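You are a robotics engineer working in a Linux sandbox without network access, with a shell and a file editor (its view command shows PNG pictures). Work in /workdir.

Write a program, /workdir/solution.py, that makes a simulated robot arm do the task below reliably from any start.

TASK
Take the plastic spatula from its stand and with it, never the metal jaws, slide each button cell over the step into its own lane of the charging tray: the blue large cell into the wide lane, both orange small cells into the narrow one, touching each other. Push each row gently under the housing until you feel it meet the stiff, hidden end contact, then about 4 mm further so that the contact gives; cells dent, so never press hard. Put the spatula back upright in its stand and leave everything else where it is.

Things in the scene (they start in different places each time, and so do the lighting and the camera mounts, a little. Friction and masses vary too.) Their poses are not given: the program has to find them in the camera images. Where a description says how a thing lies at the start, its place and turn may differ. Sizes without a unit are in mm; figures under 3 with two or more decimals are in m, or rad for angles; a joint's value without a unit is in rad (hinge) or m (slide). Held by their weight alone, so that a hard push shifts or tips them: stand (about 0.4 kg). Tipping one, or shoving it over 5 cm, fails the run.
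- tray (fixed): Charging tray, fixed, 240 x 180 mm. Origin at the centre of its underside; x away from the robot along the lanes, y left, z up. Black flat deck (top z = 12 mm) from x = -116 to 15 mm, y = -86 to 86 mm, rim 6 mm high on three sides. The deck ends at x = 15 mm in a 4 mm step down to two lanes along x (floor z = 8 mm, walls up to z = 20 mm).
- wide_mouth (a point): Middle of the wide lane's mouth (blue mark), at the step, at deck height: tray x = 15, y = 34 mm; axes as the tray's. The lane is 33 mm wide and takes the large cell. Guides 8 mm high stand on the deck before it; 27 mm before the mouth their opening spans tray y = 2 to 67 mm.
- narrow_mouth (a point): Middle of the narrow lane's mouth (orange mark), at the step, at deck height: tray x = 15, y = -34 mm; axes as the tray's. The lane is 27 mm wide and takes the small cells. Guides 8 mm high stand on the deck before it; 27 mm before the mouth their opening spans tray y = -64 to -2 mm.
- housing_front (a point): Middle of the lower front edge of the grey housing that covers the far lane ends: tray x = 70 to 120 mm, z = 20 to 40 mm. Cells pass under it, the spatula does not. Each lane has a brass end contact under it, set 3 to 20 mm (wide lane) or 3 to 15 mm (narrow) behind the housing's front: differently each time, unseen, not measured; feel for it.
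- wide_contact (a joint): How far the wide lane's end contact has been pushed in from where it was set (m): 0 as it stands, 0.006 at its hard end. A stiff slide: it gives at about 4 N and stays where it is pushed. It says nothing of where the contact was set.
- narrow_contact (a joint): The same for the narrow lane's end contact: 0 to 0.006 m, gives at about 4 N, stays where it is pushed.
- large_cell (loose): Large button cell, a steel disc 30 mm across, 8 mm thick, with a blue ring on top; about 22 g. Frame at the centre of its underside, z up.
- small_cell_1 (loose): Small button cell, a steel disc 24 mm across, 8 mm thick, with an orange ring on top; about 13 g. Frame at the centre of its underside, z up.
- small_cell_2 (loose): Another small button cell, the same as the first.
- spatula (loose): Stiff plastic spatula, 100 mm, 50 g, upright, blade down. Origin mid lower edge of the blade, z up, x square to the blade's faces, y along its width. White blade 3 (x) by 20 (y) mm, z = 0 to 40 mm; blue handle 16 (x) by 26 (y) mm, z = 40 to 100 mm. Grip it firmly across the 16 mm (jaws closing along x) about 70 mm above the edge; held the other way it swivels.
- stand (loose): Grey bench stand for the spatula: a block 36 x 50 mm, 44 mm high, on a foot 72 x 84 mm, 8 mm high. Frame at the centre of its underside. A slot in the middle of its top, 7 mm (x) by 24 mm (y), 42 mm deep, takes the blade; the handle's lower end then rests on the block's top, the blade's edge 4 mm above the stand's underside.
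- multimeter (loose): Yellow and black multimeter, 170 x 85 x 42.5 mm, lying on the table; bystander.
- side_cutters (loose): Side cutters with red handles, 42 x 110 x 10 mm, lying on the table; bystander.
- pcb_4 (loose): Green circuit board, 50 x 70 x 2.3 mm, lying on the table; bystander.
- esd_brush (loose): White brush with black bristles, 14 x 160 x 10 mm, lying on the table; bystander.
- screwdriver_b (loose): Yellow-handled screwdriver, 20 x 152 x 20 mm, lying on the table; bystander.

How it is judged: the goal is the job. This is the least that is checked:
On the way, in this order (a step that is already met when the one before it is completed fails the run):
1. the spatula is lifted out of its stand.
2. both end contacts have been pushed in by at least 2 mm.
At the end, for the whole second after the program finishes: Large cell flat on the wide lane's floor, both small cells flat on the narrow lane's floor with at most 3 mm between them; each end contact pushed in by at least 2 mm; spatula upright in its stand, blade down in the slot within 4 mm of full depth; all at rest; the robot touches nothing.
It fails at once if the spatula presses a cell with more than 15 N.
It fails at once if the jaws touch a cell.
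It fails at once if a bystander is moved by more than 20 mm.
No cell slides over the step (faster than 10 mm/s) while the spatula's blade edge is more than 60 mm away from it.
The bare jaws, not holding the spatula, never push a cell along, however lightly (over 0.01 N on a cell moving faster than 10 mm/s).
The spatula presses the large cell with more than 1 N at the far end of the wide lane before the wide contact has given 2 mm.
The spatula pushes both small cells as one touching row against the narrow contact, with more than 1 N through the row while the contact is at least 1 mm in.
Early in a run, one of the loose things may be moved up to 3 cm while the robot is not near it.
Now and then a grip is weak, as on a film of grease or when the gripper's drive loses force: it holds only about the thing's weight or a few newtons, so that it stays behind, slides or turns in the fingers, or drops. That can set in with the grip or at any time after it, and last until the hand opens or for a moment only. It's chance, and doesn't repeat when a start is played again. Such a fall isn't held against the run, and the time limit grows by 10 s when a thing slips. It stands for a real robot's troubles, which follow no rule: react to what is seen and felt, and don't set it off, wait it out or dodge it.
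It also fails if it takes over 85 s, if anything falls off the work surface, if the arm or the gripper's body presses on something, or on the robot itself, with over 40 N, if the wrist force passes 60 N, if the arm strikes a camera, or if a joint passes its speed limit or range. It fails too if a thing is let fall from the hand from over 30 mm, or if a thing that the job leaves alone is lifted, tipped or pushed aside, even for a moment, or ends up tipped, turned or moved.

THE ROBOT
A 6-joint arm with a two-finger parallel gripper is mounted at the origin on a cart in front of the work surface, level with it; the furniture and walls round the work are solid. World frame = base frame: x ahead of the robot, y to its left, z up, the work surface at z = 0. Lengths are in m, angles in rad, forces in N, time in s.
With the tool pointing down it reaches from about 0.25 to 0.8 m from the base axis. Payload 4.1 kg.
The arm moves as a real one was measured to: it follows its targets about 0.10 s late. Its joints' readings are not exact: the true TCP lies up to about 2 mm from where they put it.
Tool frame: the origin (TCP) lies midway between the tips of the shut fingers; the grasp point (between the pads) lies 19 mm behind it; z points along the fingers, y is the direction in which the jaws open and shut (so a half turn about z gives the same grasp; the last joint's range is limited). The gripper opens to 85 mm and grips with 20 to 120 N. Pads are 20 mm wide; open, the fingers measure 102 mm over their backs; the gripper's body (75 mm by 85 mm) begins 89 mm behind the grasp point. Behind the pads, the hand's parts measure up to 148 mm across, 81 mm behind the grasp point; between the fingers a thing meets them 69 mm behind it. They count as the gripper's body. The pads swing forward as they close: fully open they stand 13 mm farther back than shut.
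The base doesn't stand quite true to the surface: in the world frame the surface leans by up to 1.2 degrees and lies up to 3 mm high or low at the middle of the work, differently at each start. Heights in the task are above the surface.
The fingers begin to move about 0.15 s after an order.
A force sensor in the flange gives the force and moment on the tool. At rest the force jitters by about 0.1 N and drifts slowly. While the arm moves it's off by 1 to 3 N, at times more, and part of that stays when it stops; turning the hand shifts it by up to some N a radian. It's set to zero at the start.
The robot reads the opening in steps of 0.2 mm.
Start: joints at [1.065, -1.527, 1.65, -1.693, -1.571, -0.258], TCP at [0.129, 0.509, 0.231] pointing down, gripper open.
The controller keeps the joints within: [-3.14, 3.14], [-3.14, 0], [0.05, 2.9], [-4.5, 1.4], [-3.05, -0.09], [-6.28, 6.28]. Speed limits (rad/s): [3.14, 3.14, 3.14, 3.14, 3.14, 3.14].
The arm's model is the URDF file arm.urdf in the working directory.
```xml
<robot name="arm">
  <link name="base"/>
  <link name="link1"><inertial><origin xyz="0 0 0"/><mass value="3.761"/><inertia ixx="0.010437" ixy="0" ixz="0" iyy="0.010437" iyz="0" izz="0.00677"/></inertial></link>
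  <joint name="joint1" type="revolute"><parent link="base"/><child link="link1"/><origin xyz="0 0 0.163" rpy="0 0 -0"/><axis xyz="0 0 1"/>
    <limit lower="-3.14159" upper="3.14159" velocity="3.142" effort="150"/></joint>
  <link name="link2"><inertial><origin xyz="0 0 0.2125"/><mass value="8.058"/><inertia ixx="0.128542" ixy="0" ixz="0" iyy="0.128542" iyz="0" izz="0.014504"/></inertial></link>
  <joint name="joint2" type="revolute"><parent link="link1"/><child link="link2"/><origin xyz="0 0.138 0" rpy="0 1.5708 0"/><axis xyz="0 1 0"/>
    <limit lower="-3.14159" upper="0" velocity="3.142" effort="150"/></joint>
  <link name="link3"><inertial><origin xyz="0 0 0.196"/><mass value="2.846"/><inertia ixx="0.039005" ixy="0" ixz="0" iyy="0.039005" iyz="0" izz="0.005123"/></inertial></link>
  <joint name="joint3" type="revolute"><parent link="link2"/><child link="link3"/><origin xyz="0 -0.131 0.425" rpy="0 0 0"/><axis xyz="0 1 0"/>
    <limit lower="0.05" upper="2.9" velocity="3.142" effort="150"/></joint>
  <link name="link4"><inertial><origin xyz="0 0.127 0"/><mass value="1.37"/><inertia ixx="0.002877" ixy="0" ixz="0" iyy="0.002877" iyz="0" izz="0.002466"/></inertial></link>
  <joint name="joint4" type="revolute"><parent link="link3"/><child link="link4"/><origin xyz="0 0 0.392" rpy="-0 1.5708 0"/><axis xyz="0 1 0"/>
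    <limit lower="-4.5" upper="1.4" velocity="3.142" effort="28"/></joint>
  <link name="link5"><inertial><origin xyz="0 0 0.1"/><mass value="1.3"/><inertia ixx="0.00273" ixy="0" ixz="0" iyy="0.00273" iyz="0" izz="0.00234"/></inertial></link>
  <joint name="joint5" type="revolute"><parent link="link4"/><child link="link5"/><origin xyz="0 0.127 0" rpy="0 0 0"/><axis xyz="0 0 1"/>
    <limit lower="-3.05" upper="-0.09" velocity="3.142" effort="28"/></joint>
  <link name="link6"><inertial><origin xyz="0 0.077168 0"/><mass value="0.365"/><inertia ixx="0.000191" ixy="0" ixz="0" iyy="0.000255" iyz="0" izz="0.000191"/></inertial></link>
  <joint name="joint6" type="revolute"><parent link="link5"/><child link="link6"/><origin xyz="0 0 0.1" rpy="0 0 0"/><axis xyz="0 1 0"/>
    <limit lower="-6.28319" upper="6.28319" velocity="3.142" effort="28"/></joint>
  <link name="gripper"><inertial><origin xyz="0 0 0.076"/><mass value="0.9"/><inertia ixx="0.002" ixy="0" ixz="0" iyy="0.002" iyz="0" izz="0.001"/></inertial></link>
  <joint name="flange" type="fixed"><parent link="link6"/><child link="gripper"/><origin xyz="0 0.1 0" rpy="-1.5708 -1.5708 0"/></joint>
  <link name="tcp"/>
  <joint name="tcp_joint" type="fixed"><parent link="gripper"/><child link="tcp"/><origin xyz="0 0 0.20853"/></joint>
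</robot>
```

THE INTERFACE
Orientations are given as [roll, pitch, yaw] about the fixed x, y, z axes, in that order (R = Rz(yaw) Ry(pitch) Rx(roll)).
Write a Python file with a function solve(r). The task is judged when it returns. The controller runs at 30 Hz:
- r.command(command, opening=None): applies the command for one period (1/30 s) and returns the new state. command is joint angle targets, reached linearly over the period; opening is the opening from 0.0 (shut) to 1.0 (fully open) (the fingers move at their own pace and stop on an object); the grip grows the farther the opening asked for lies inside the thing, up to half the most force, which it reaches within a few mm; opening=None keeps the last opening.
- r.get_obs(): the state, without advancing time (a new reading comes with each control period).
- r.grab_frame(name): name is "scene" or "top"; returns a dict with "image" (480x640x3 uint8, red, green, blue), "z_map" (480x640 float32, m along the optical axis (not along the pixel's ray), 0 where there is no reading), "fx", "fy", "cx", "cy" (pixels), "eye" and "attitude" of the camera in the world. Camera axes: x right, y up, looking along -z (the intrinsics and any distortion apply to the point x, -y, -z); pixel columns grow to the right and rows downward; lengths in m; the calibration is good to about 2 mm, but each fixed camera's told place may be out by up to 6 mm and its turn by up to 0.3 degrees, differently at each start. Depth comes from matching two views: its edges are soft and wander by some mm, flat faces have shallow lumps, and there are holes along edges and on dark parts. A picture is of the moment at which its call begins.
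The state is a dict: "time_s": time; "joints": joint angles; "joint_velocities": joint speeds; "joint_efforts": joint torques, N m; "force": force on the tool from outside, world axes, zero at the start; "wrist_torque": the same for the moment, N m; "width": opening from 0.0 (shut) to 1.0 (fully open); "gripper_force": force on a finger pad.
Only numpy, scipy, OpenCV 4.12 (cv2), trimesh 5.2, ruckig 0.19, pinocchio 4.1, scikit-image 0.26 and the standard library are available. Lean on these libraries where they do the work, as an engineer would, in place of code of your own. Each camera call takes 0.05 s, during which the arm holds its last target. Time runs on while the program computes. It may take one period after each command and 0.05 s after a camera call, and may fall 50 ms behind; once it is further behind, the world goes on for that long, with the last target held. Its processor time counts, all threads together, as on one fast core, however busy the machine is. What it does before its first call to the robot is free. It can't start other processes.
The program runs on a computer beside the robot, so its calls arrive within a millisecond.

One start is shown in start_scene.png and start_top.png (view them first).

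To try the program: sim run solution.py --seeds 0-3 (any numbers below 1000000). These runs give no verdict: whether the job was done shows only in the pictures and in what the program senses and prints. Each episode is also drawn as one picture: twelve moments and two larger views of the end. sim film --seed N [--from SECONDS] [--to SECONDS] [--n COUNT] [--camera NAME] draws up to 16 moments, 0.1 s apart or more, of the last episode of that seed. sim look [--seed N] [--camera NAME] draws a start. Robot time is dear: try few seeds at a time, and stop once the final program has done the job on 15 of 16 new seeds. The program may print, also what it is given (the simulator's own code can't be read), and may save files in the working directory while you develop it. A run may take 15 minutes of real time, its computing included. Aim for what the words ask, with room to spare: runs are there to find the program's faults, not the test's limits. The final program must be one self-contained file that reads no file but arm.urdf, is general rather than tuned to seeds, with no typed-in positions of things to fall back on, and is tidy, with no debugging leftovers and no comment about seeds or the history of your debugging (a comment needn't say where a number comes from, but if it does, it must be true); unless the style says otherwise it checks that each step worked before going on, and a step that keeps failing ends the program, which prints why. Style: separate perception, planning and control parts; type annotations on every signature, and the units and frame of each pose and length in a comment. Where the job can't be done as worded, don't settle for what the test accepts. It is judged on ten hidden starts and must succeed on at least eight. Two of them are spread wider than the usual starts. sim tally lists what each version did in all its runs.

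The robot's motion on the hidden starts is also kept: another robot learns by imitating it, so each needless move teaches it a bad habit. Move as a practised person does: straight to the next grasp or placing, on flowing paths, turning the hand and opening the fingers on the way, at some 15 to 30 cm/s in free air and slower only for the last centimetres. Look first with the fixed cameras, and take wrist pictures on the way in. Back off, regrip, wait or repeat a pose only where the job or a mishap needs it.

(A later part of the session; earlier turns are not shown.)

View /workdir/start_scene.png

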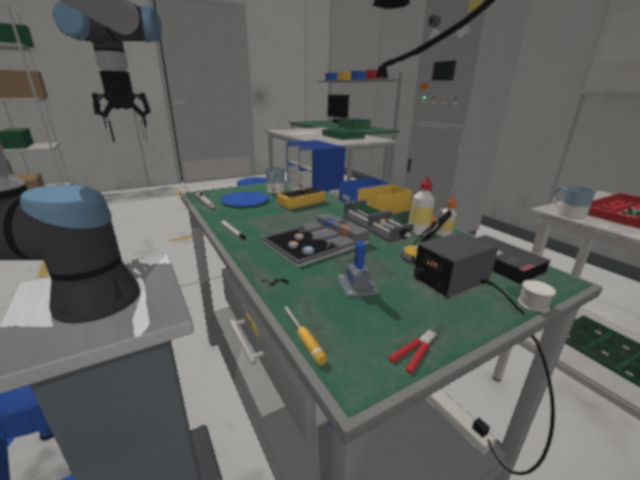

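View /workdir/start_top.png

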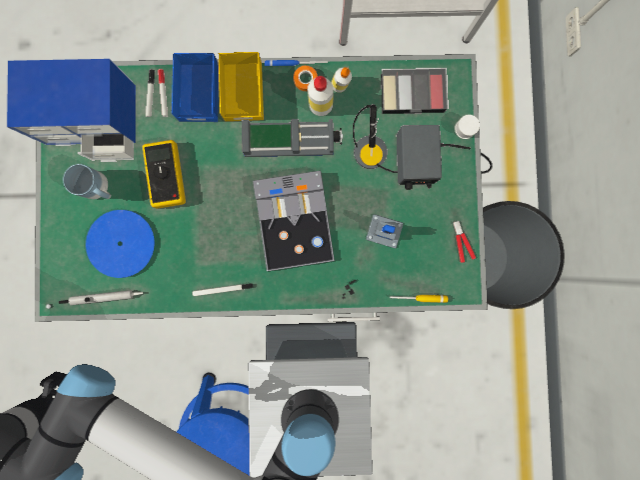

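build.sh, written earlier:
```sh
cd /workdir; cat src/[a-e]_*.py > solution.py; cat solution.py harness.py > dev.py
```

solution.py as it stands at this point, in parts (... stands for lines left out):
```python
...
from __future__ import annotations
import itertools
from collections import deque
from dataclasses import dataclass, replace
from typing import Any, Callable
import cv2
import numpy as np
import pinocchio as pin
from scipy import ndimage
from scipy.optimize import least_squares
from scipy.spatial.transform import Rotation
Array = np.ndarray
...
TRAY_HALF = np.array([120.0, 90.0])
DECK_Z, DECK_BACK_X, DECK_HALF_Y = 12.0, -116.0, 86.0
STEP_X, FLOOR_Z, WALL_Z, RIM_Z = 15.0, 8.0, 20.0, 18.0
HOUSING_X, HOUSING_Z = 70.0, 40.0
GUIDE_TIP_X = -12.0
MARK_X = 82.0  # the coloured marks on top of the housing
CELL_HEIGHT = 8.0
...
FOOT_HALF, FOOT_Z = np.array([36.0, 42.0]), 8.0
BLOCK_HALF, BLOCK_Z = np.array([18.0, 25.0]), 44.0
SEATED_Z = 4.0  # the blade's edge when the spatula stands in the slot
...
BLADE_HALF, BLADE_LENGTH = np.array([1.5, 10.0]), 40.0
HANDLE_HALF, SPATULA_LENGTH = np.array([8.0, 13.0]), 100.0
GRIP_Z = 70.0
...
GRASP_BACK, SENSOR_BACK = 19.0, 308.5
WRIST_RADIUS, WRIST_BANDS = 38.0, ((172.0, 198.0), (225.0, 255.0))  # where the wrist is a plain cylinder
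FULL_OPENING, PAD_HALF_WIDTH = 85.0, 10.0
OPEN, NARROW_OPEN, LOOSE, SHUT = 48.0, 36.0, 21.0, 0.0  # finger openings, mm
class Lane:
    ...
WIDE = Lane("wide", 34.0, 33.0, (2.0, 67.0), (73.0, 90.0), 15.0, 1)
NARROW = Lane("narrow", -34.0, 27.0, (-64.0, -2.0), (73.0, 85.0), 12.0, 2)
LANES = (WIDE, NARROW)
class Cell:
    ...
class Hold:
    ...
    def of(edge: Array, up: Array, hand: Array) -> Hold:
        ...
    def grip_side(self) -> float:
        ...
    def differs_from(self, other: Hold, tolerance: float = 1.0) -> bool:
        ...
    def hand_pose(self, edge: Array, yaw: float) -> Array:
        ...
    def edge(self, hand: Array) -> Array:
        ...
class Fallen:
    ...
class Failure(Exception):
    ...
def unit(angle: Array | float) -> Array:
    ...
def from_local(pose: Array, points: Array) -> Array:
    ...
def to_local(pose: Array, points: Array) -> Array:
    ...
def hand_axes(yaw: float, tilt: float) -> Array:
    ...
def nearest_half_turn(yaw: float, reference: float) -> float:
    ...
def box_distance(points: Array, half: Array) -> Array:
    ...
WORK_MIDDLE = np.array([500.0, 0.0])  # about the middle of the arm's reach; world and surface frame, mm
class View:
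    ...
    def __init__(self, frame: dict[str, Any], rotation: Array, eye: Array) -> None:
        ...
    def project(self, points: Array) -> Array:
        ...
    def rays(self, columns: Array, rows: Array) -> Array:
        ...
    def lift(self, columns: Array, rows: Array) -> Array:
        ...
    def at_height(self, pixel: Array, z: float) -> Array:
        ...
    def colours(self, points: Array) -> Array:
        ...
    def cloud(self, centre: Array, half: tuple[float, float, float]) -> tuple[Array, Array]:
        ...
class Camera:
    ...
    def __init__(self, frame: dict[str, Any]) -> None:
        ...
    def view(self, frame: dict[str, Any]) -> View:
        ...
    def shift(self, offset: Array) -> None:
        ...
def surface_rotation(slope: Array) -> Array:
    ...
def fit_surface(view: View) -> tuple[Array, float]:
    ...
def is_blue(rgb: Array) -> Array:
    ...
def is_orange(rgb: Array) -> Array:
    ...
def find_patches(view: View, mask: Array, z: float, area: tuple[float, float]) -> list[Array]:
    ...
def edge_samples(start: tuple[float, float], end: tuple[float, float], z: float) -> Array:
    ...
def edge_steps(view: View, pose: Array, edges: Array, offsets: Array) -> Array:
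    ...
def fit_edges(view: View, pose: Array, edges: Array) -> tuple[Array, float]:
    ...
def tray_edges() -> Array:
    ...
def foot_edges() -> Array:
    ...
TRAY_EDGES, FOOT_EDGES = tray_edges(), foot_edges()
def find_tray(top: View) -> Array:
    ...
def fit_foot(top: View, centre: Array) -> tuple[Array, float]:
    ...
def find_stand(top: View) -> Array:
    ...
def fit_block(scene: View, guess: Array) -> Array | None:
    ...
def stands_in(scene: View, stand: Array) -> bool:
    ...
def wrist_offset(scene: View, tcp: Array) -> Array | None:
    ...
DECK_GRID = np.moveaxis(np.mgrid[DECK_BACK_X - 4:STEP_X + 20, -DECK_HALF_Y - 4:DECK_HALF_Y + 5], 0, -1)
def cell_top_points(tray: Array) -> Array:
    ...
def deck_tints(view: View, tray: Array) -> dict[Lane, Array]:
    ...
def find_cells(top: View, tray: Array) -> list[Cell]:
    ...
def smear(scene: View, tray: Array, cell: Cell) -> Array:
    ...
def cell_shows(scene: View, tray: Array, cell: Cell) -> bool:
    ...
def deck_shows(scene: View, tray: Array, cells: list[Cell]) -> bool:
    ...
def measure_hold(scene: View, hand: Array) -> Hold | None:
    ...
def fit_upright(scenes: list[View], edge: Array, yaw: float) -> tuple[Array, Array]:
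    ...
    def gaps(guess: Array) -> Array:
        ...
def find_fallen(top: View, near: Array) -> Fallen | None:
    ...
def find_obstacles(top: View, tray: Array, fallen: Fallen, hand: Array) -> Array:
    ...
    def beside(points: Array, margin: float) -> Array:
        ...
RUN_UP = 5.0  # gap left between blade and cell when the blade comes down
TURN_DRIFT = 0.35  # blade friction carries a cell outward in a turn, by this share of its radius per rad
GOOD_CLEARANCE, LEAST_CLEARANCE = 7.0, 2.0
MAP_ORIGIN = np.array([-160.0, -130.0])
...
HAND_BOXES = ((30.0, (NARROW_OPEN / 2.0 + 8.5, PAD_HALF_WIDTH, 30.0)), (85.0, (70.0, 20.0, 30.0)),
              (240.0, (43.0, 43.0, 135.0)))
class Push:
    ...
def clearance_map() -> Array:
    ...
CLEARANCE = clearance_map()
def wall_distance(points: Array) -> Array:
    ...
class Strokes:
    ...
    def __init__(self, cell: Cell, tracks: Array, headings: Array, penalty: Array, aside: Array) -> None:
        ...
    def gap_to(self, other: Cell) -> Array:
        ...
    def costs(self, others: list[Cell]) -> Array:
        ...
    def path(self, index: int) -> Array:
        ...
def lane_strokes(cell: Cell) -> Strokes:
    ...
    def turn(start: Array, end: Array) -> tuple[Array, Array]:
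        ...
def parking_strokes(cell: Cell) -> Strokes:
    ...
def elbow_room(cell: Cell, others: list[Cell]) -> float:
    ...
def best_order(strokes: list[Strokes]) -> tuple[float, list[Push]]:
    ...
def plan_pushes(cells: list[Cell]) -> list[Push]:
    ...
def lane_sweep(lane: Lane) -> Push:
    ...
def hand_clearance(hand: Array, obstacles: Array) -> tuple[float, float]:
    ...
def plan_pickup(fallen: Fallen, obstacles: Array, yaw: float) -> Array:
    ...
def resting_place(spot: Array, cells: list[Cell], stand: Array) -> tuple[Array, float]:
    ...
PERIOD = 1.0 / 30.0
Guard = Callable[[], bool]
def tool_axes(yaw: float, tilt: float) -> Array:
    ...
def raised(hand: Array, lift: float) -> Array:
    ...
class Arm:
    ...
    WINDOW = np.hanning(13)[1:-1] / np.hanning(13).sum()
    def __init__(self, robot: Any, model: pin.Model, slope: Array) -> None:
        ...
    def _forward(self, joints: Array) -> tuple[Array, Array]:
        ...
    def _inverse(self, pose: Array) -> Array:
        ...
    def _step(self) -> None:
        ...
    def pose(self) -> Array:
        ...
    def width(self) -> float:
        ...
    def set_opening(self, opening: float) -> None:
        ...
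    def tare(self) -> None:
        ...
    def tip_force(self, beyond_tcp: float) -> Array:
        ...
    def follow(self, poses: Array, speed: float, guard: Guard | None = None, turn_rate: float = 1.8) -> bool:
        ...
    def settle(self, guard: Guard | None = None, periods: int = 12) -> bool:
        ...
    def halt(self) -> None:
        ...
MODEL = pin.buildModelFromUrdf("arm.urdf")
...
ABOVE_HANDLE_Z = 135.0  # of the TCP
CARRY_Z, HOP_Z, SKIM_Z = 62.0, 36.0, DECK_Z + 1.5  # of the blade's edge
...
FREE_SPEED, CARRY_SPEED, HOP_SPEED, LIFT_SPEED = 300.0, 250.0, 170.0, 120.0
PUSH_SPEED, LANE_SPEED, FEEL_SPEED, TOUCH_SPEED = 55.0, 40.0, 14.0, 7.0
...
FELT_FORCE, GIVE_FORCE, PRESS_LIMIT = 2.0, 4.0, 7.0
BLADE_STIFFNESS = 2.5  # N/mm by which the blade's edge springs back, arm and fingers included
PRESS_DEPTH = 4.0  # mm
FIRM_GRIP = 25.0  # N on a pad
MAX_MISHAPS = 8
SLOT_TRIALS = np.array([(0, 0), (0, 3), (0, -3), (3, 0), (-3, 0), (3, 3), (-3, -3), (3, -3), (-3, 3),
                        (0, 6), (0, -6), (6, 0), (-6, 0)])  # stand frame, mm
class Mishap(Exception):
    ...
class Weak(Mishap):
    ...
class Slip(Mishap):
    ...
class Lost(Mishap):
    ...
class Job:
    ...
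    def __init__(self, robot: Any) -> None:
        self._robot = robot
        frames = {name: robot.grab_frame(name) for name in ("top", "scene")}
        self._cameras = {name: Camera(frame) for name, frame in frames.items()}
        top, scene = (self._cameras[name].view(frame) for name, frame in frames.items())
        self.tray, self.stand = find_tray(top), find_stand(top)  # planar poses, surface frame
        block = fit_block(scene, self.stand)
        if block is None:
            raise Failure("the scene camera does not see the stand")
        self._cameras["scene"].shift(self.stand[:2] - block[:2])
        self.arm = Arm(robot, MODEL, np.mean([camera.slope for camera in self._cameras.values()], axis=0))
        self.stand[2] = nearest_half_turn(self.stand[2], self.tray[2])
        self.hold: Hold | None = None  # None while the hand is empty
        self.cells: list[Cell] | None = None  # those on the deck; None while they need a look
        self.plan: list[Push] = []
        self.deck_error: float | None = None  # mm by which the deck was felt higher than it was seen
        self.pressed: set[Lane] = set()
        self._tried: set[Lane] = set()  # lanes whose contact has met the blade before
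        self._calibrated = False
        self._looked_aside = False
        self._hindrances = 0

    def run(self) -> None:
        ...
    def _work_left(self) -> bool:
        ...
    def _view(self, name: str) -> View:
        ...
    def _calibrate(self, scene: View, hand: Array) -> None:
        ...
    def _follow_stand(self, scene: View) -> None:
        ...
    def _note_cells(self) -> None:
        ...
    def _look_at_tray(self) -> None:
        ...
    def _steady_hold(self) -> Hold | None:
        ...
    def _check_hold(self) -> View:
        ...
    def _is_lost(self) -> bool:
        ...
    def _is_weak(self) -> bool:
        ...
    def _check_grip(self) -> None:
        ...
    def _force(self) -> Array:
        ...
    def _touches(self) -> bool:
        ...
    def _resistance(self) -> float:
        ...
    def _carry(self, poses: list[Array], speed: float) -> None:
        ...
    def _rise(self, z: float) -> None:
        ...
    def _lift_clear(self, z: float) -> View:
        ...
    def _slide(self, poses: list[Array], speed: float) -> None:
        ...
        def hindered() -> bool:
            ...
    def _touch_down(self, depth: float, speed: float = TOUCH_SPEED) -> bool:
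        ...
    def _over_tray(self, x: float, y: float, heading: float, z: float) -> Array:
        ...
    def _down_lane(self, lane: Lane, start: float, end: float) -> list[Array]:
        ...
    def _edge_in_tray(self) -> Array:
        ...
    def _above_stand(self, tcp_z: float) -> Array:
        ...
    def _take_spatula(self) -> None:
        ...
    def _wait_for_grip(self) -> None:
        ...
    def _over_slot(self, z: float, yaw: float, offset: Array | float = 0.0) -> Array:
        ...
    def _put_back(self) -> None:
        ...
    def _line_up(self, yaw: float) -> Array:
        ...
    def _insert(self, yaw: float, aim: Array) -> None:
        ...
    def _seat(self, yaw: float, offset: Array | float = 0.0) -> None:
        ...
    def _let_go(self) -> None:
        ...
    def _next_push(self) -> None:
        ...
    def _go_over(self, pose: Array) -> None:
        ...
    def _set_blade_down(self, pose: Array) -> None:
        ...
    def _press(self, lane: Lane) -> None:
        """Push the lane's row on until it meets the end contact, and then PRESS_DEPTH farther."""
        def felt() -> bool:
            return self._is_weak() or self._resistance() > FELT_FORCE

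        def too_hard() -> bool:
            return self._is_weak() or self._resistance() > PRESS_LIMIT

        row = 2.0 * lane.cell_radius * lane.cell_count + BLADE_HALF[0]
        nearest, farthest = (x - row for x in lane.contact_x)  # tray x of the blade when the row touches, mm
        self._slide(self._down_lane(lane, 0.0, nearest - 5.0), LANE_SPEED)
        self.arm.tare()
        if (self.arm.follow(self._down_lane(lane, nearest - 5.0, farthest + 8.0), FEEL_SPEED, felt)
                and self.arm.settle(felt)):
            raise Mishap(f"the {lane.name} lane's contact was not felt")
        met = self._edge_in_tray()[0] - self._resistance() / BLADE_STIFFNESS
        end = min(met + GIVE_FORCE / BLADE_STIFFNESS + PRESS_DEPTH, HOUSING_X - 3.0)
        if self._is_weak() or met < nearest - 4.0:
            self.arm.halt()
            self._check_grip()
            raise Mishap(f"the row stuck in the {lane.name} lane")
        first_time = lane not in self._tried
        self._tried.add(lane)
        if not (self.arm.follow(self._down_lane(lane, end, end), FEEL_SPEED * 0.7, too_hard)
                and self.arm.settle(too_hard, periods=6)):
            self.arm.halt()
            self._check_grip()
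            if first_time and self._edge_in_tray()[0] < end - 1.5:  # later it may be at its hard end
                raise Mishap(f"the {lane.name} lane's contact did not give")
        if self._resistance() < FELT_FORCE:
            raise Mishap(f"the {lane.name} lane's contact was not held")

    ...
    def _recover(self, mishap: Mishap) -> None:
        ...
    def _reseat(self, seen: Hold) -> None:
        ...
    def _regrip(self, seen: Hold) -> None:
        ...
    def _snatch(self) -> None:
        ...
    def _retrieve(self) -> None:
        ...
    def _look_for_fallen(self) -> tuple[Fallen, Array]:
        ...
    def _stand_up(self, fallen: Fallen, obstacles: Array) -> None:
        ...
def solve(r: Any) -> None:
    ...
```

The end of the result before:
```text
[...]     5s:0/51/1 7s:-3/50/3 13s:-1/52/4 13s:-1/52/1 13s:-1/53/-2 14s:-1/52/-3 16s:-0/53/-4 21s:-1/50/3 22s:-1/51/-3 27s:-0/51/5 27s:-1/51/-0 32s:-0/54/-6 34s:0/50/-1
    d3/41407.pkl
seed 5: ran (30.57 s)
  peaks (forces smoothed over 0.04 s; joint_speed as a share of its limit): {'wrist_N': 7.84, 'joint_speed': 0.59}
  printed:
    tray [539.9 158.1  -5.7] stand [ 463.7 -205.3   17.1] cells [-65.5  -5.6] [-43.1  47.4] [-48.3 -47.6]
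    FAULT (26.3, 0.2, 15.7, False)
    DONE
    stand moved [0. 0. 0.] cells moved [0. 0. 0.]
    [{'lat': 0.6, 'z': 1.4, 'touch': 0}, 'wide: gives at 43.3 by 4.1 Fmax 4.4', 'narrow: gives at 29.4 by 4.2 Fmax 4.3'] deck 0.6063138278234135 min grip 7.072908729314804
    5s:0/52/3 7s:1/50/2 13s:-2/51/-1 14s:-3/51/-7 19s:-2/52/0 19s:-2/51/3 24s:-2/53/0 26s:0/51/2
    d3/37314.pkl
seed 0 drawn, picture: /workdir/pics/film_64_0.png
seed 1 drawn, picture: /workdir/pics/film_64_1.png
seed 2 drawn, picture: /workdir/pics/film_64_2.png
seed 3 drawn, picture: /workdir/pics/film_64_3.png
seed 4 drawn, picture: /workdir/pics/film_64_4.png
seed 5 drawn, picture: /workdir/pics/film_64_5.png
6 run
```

```bash
cd /workdir; python - <<'E'
def rep(a,b):
    global s
    assert s.count(a)==1,(s.count(a),a); s=s.replace(a,b)
p='src/e_job.py';s=open(p).read()
rep("        self._tried: set[Lane] = set()  # lanes whose contact has met the blade before\n","        self._first_met: dict[Lane, float] = {}  # tray x of the blade when a row first met its contact, mm\n")
rep("        end = min(met + GIVE_FORCE / BLADE_STIFFNESS + PRESS_DEPTH, HOUSING_X - 3.0)\n","")
rep('''        first_time = lane not in self._tried
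        self._tried.add(lane)
''','''        # A press that was cut short is only completed, not begun anew.
        depth = max(self._first_met.setdefault(lane, met) + PRESS_DEPTH, met)
        end = min(depth + GIVE_FORCE / BLADE_STIFFNESS, HOUSING_X - 3.0)
''')
rep('''            if first_time and self._edge_in_tray()[0] < end - 1.5:  # later it may be at its hard end
''','''            if self._edge_in_tray()[0] < end - 1.0:
                del self._first_met[lane]
''')
open(p,'w').write(s)
E
sed -i 's/depth = max(self._first_met/home = max(self._first_met/; s/end = min(depth + GIVE/end = min(home + GIVE/' src/e_job.py
sh build.sh; sed -n '/def _press/,/# Recovery/p' solution.py; echo '{41407:(12.3,.2,15.7,False)}' > fault.txt; sim run dev.py --seeds 4;  sim run solution.py --seeds 3000-3007
```

```text
    def _press(self, lane: Lane) -> None:
        """Push the lane's row on until it meets the end contact, and then PRESS_DEPTH farther."""
        def felt() -> bool:
            return self._is_weak() or self._resistance() > FELT_FORCE

        def too_hard() -> bool:
            return self._is_weak() or self._resistance() > PRESS_LIMIT

        row = 2.0 * lane.cell_radius * lane.cell_count + BLADE_HALF[0]
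        nearest, farthest = (x - row for x in lane.contact_x)  # tray x of the blade when the row touches, mm
        self._slide(self._down_lane(lane, 0.0, nearest - 5.0), LANE_SPEED)
        self.arm.tare()
        if (self.arm.follow(self._down_lane(lane, nearest - 5.0, farthest + 8.0), FEEL_SPEED, felt)
                and self.arm.settle(felt)):
            raise Mishap(f"the {lane.name} lane's contact was not felt")
        met = self._edge_in_tray()[0] - self._resistance() / BLADE_STIFFNESS
        if self._is_weak() or met < nearest - 4.0:
            self.arm.halt()
            self._check_grip()
            raise Mishap(f"the row stuck in the {lane.name} lane")
        # A press that was cut short is only completed, not begun anew.
        home = max(self._first_met.setdefault(lane, met) + PRESS_DEPTH, met)
        end = min(home + GIVE_FORCE / BLADE_STIFFNESS, HOUSING_X - 3.0)
        if not (self.arm.follow(self._down_lane(lane, end, end), FEEL_SPEED * 0.7, too_hard)
                and self.arm.settle(too_hard, periods=6)):
            self.arm.halt()
            self._check_grip()
            if self._edge_in_tray()[0] < end - 1.0:
                del self._first_met[lane]
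                raise Mishap(f"the {lane.name} lane's contact did not give")
        if self._resistance() < FELT_FORCE:
            raise Mishap(f"the {lane.name} lane's contact was not held")

    # Recovery
seed 4: ran (58.93 s)
  peaks (forces smoothed over 0.04 s; joint_speed as a share of its limit): {'wrist_N': 8.82, 'joint_speed': 0.42}
  printed:
    tray [536.5 174.3 -11. ] stand [ 494.  -131.9    7.3] cells [-65.3  47.2] [-51.9  -4.1] [-79.4 -46.5]
    FAULT (12.3, 0.2, 15.7, False)
    12.5 s: the grip has gone weak
    31.3 s: the wide lane's contact was not held
    40.3 s: the wide lane's contact was not held
    DONE
    stand moved [-0.  0.  0.] cells moved [0. 0. 0.]
    [{'lat': 0.4, 'z': 1.4, 'touch': 0}, 'narrow: gives at 29.4 by 4.1 Fmax 4.2', 'wide: gives at 58.5 by 0.4 Fmax 8.8'] deck -0.6162234319579412 min grip 0.0
    5s:0/51/1 7s:-3/50/3 13s:-1/52/4 13s:-1/52/1 13s:-1/53/-2 14s:-1/52/-3 16s:-0/53/-4 21s:-1/50/3 22s:-1/51/-3 27s:-0/51/5 27s:-1/51/-0 32s:-2/51/2 32s:-2/51/5 32s:-1/52/1 32s:-2/52/-4 35s:-1/51/1 41s:-1/52/-1 41s:-2/54/-3 41s:-1/51/3 43s:0/52/-1 43s:-1/51/2 43s:-0/51/2 43s:-1/51/4 46s:-0/50/-1 52s:1/50/-0 53s:1/48/0
    d3/41407.pkl
seed 4 drawn, picture: /workdir/pics/film_65_4.png
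1 run
seed 3000: ran (30.37 s)
  peaks (forces smoothed over 0.04 s; joint_speed as a share of its limit): {'wrist_N': 7.6, 'joint_speed': 0.43}
  printed:
    Done: both contacts pressed, the deck empty and the spatula in its stand.
seed 3001: ran (32.82 s)
  peaks (forces smoothed over 0.04 s; joint_speed as a share of its limit): {'wrist_N': 8.47, 'joint_speed': 0.43}
  printed:
    4.8 s: the grip has gone weak
    Done: both contacts pressed, the deck empty and the spatula in its stand.
seed 3002: ran (30.4 s)
  peaks (forces smoothed over 0.04 s; joint_speed as a share of its limit): {'wrist_N': 7.99, 'joint_speed': 0.43}
  printed:
    Done: both contacts pressed, the deck empty and the spatula in its stand.
seed 3003: ran (31.23 s)
  peaks (forces smoothed over 0.04 s; joint_speed as a share of its limit): {'wrist_N': 8.74, 'joint_speed': 0.42}
  printed:
    Done: both contacts pressed, the deck empty and the spatula in its stand.
seed 3004: ran (29.87 s)
  peaks (forces smoothed over 0.04 s; joint_speed as a share of its limit): {'wrist_N': 8.08, 'joint_speed': 0.43}
  printed:
    Done: both contacts pressed, the deck empty and the spatula in its stand.
seed 3005: ran (31.93 s)
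  peaks (forces smoothed over 0.04 s; joint_speed as a share of its limit): {'wrist_N': 7.23, 'joint_speed': 0.42}
  printed:
    Done: both contacts pressed, the deck empty and the spatula in its stand.
seed 3006: ran (29.6 s)
  peaks (forces smoothed over 0.04 s; joint_speed as a share of its limit): {'wrist_N': 8.1, 'joint_speed': 0.42}
  printed:
    Done: both contacts pressed, the deck empty and the spatula in its stand.
seed 3007: ran (33.07 s)
  peaks (forces smoothed over 0.04 s; joint_speed as a share of its limit): {'wrist_N': 7.63, 'joint_speed': 0.49}
  printed:
    Done: both contacts pressed, the deck empty and the spatula in its stand.
seed 3000 drawn, picture: /workdir/pics/film_73_3000.png
seed 3001 drawn, picture: /workdir/pics/film_73_3001.png
seed 3002 drawn, picture: /workdir/pics/film_73_3002.png
seed 3003 drawn, picture: /workdir/pics/film_73_3003.png
seed 3004 drawn, picture: /workdir/pics/film_73_3004.png
seed 3005 drawn, picture: /workdir/pics/film_73_3005.png
seed 3006 drawn, picture: /workdir/pics/film_73_3006.png
seed 3007 drawn, picture: /workdir/pics/film_73_3007.png
8 run
```

```bash
cd /workdir; python - <<'E'
def rep(a,b):
    global s
    assert s.count(a)==1,(s.count(a),a); s=s.replace(a,b)
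p='src/e_job.py';s=open(p).read()
rep('''        # A press that was cut short is only completed, not begun anew.
        home = max(self._first_met.setdefault(lane, met) + PRESS_DEPTH, met)
        end = min(home + GIVE_FORCE / BLADE_STIFFNESS, HOUSING_X - 3.0)
''','''        if lane in self._first_met:  # a press that was cut short is only completed, not begun anew
            self.arm.halt()
            if met > self._first_met[lane] + PRESS_DEPTH - 1.0:
                return
        end = min(self._first_met.setdefault(lane, met) + PRESS_DEPTH + GIVE_FORCE / BLADE_STIFFNESS, HOUSING_X - 3.0)
''')
open(p,'w').write(s)
E
sh build.sh; awk 'length>120{print FNR}' solution.py;  echo '{41407:(12.3,.2,15.7,False),37314:(11.55,.2,15.7,False)}' > fault.txt; sim run dev.py --seeds 4,5
```

```text
seed 4: ran (38.7 s)
  peaks (forces smoothed over 0.04 s; joint_speed as a share of its limit): {'wrist_N': 8.75, 'joint_speed': 0.42}
  printed:
    tray [536.5 174.3 -11. ] stand [ 494.  -131.9    7.3] cells [-65.3  47.2] [-51.9  -4.1] [-79.4 -46.5]
    FAULT (12.3, 0.2, 15.7, False)
    12.5 s: the grip has gone weak
    DONE
    stand moved [-0.  0.  0.] cells moved [0. 0. 0.]
    [{'lat': 0.4, 'z': 1.4, 'touch': 0}, 'narrow: gives at 29.4 by 4.1 Fmax 4.2', 'wide: gives at 55.3 by 1.1 Fmax 4.2'] deck -0.03959697216416913 min grip 7.365122884511948
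    5s:0/51/1 7s:-3/50/3 13s:-1/52/4 13s:-1/52/1 13s:-1/53/-2 14s:-1/52/-3 16s:-0/53/-4 21s:-1/50/3 22s:-1/51/-3 27s:-0/51/5 27s:-1/51/-0 32s:-0/53/-5 34s:0/48/-1
    d3/41407.pkl
seed 5: ran (40.97 s)
  peaks (forces smoothed over 0.04 s; joint_speed as a share of its limit): {'wrist_N': 7.29, 'joint_speed': 0.54}
  printed:
    tray [539.9 158.1  -5.7] stand [ 463.7 -205.3   17.1] cells [-65.5  -5.6] [-43.1  47.4] [-48.3 -47.6]
    FAULT (11.55, 0.2, 15.7, False)
    11.8 s: the grip has gone weak
    DONE
    stand moved [0. 0. 0.] cells moved [0. 0. 0.]
    [{'lat': 0.6, 'z': 2.0, 'touch': 0}, 'narrow: gives at 29.5 by 4.2 Fmax 4.4', 'wide: gives at 43.3 by 4.0 Fmax 4.4'] deck 1.0420064448777282 min grip 0.0
    5s:0/52/3 7s:1/50/2 12s:-2/51/-6 12s:-2/52/-2 12s:-3/51/2 15s:-2/51/-2 15s:-0/49/-5 15s:-1/49/-2 16s:-0/51/1 18s:- 24s:-2/51/1 25s:-1/49/3 29s:-1/52/1 30s:-1/52/-3 33s:-1/52/4 36s:1/50/-0
    d3/37314.pkl
seed 4 drawn, picture: /workdir/pics/film_75_4.png
seed 5 drawn, picture: /workdir/pics/film_75_5.png
2 run
```

```bash
cd /workdir; sim run solution.py --seeds 4000-4007 | grep -v drawn; sim run solution.py --seeds 4008-4015 | grep -v drawn; python - <<'E'
import cv2,glob,numpy as np
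ims=[]
for s in range(4000,4016):
    im=cv2.imread(sorted(glob.glob(f'pics/film_*_{s}.png'))[-1]);y=im.shape[0]-450
    a=cv2.resize(im[y+130:y+280,165:315],(300,300),interpolation=cv2.INTER_CUBIC);b=cv2.resize(im[y+170:y+320,880:990],(220,300),interpolation=cv2.INTER_CUBIC)
    c=np.hstack([a,b]);cv2.putText(c,str(s),(5,18),0,.6,(0,0,255),2);ims.append(c)
cv2.imwrite('o1.png',np.vstack([np.hstack(ims[i:i+4]) for i in range(0,16,4)]))
E
```

View /workdir/o1.png

```text
seed 4000: ran (31.87 s)
  peaks (forces smoothed over 0.04 s; joint_speed as a share of its limit): {'wrist_N': 7.02, 'joint_speed': 0.48}
  printed:
    Done: both contacts pressed, the deck empty and the spatula in its stand.
seed 4001: ran (32.07 s)
  peaks (forces smoothed over 0.04 s; joint_speed as a share of its limit): {'wrist_N': 8.09, 'joint_speed': 0.56}
  printed:
    Done: both contacts pressed, the deck empty and the spatula in its stand.
seed 4002: ran (29.97 s)
  peaks (forces smoothed over 0.04 s; joint_speed as a share of its limit): {'wrist_N': 8.25, 'joint_speed': 0.43}
  printed:
    Done: both contacts pressed, the deck empty and the spatula in its stand.
seed 4003: ran (31.93 s)
  peaks (forces smoothed over 0.04 s; joint_speed as a share of its limit): {'wrist_N': 7.84, 'joint_speed': 0.6}
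  printed:
    Done: both contacts pressed, the deck empty and the spatula in its stand.
seed 4004: ran (32.13 s)
  peaks (forces smoothed over 0.04 s; joint_speed as a share of its limit): {'wrist_N': 7.32, 'joint_speed': 0.49}
  printed:
    Done: both contacts pressed, the deck empty and the spatula in its stand.
seed 4005: ran (30.0 s)
  peaks (forces smoothed over 0.04 s; joint_speed as a share of its limit): {'wrist_N': 8.29, 'joint_speed': 0.4}
  printed:
    Done: both contacts pressed, the deck empty and the spatula in its stand.
seed 4006: ran (30.97 s)
  peaks (forces smoothed over 0.04 s; joint_speed as a share of its limit): {'wrist_N': 8.22, 'joint_speed': 0.46}
  printed:
    Done: both contacts pressed, the deck empty and the spatula in its stand.
seed 4007: ran (30.33 s)
  peaks (forces smoothed over 0.04 s; joint_speed as a share of its limit): {'wrist_N': 6.2, 'joint_speed': 0.42}
  printed:
    Done: both contacts pressed, the deck empty and the spatula in its stand.
8 run
seed 4008: ran (30.83 s)
  peaks (forces smoothed over 0.04 s; joint_speed as a share of its limit): {'wrist_N': 8.23, 'joint_speed': 0.43}
  printed:
    Done: both contacts pressed, the deck empty and the spatula in its stand.
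seed 4009: ran (32.93 s)
  peaks (forces smoothed over 0.04 s; joint_speed as a share of its limit): {'wrist_N': 7.19, 'joint_speed': 0.63}
  printed:
    Done: both contacts pressed, the deck empty and the spatula in its stand.
seed 4010: ran (31.6 s)
  peaks (forces smoothed over 0.04 s; joint_speed as a share of its limit): {'wrist_N': 7.96, 'joint_speed': 0.61}
  printed:
    Done: both contacts pressed, the deck empty and the spatula in its stand.
seed 4011: ran (30.17 s)
  peaks (forces smoothed over 0.04 s; joint_speed as a share of its limit): {'wrist_N': 7.99, 'joint_speed': 0.42}
  printed:
    Done: both contacts pressed, the deck empty and the spatula in its stand.
seed 4012: ran (32.5 s)
  peaks (forces smoothed over 0.04 s; joint_speed as a share of its limit): {'wrist_N': 6.29, 'joint_speed': 0.43}
  printed:
    Done: both contacts pressed, the deck empty and the spatula in its stand.
seed 4013: ran (32.73 s)
  peaks (forces smoothed over 0.04 s; joint_speed as a share of its limit): {'wrist_N': 8.89, 'joint_speed': 0.6}
  printed:
    Done: both contacts pressed, the deck empty and the spatula in its stand.
seed 4014: ran (30.87 s)
  peaks (forces smoothed over 0.04 s; joint_speed as a share of its limit): {'wrist_N': 6.97, 'joint_speed': 0.41}
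  printed:
    Done: both contacts pressed, the deck empty and the spatula in its stand.
seed 4015: ran (31.33 s)
  peaks (forces smoothed over 0.04 s; joint_speed as a share of its limit): {'wrist_N': 6.04, 'joint_speed': 0.45}
  printed:
    Done: both contacts pressed, the deck empty and the spatula in its stand.
8 run
```

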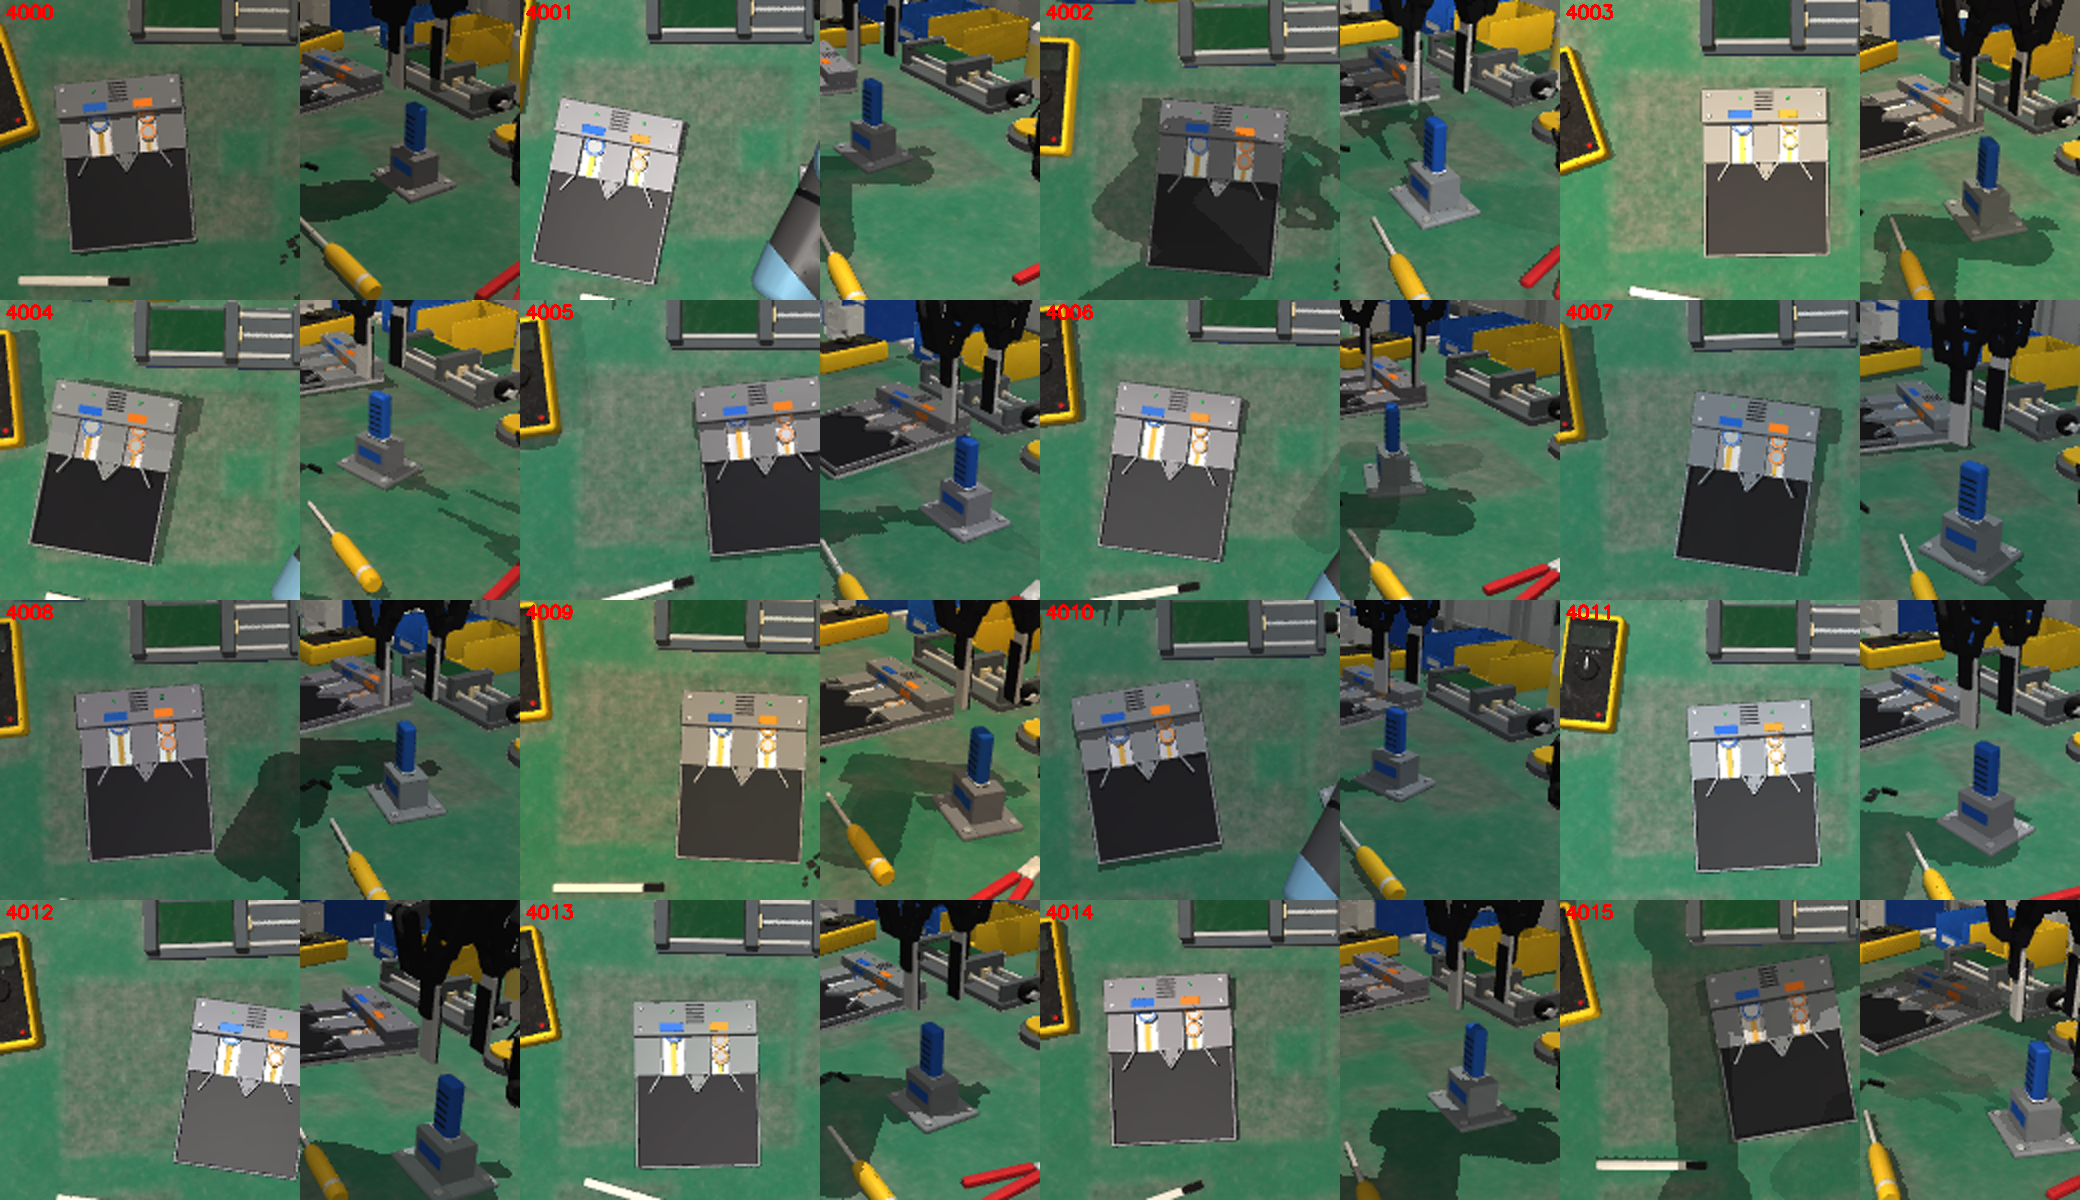

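```bash
cd /workdir; sim tally | tail -40; md5sum solution.py; rm -rf d3 data src __pycache__ cap.py exp1.py exp2.py exp2_tail.py perc.py tp.py v.py end.py plot.py dev.py harness.py build.sh fault.txt o1.png o2.png; grep -n -i -E "seed|debug|DBG|open\(" solution.py; ls
```

```text
versions 1-3: 14 runs
version 4, dev.py: 6 runs, on seeds 3-8; peak wrist force 8 N, highest fall 0 mm, largest shift of a thing to be left alone 0 mm
version 5, dev.py: 6 runs, on seeds 0-5; peak wrist force 8 N, highest fall 28 mm, largest shift of a thing to be left alone 0 mm
version 6, dev.py: 4 runs, on seeds 0-3; peak wrist force 13 N, highest fall 49 mm, largest shift of a thing to be left alone 0 mm
version 7, dev.py: 6 runs, on seeds 0-5; peak wrist force 10 N, highest fall 79 mm, largest shift of a thing to be left alone 1 mm
version 8, dev.py: 9 runs, on seeds 5,100-107; peak wrist force 9 N, highest fall 22 mm, largest shift of a thing to be left alone 1 mm
version 9, dev.py: 5 runs, on seeds 0-1,5-7; peak wrist force 8 N, highest fall 0 mm, largest shift of a thing to be left alone 0 mm
version 10, solution.py: 8 runs, on seeds 2000-2007; peak wrist force 34 N, highest fall 9 mm, largest shift of a thing to be left alone 0 mm
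version 11, dev.py: 6 runs, on seeds 0-5; peak wrist force 12 N, highest fall 82 mm, largest shift of a thing to be left alone 0 mm
version 12, dev.py: 1 runs, on seeds 4; peak wrist force 9 N, highest fall 0 mm, largest shift of a thing to be left alone 0 mm
version 13, solution.py: 8 runs, on seeds 3000-3007; peak wrist force 9 N, highest fall 0 mm, largest shift of a thing to be left alone 0 mm
version 14, dev.py: 2 runs, on seeds 4-5; peak wrist force 9 N, highest fall 0 mm, largest shift of a thing to be left alone 0 mm
version 15, solution.py as it stands: 16 runs, on seeds 4000-4015; peak wrist force 9 N, highest fall 0 mm, largest shift of a thing to be left alone 0 mm
f4cf1703f352d0b5f7c3cd46a49ecea0  solution.py
arm.urdf
pics
solution.py
start_scene.png
start_top.png
```

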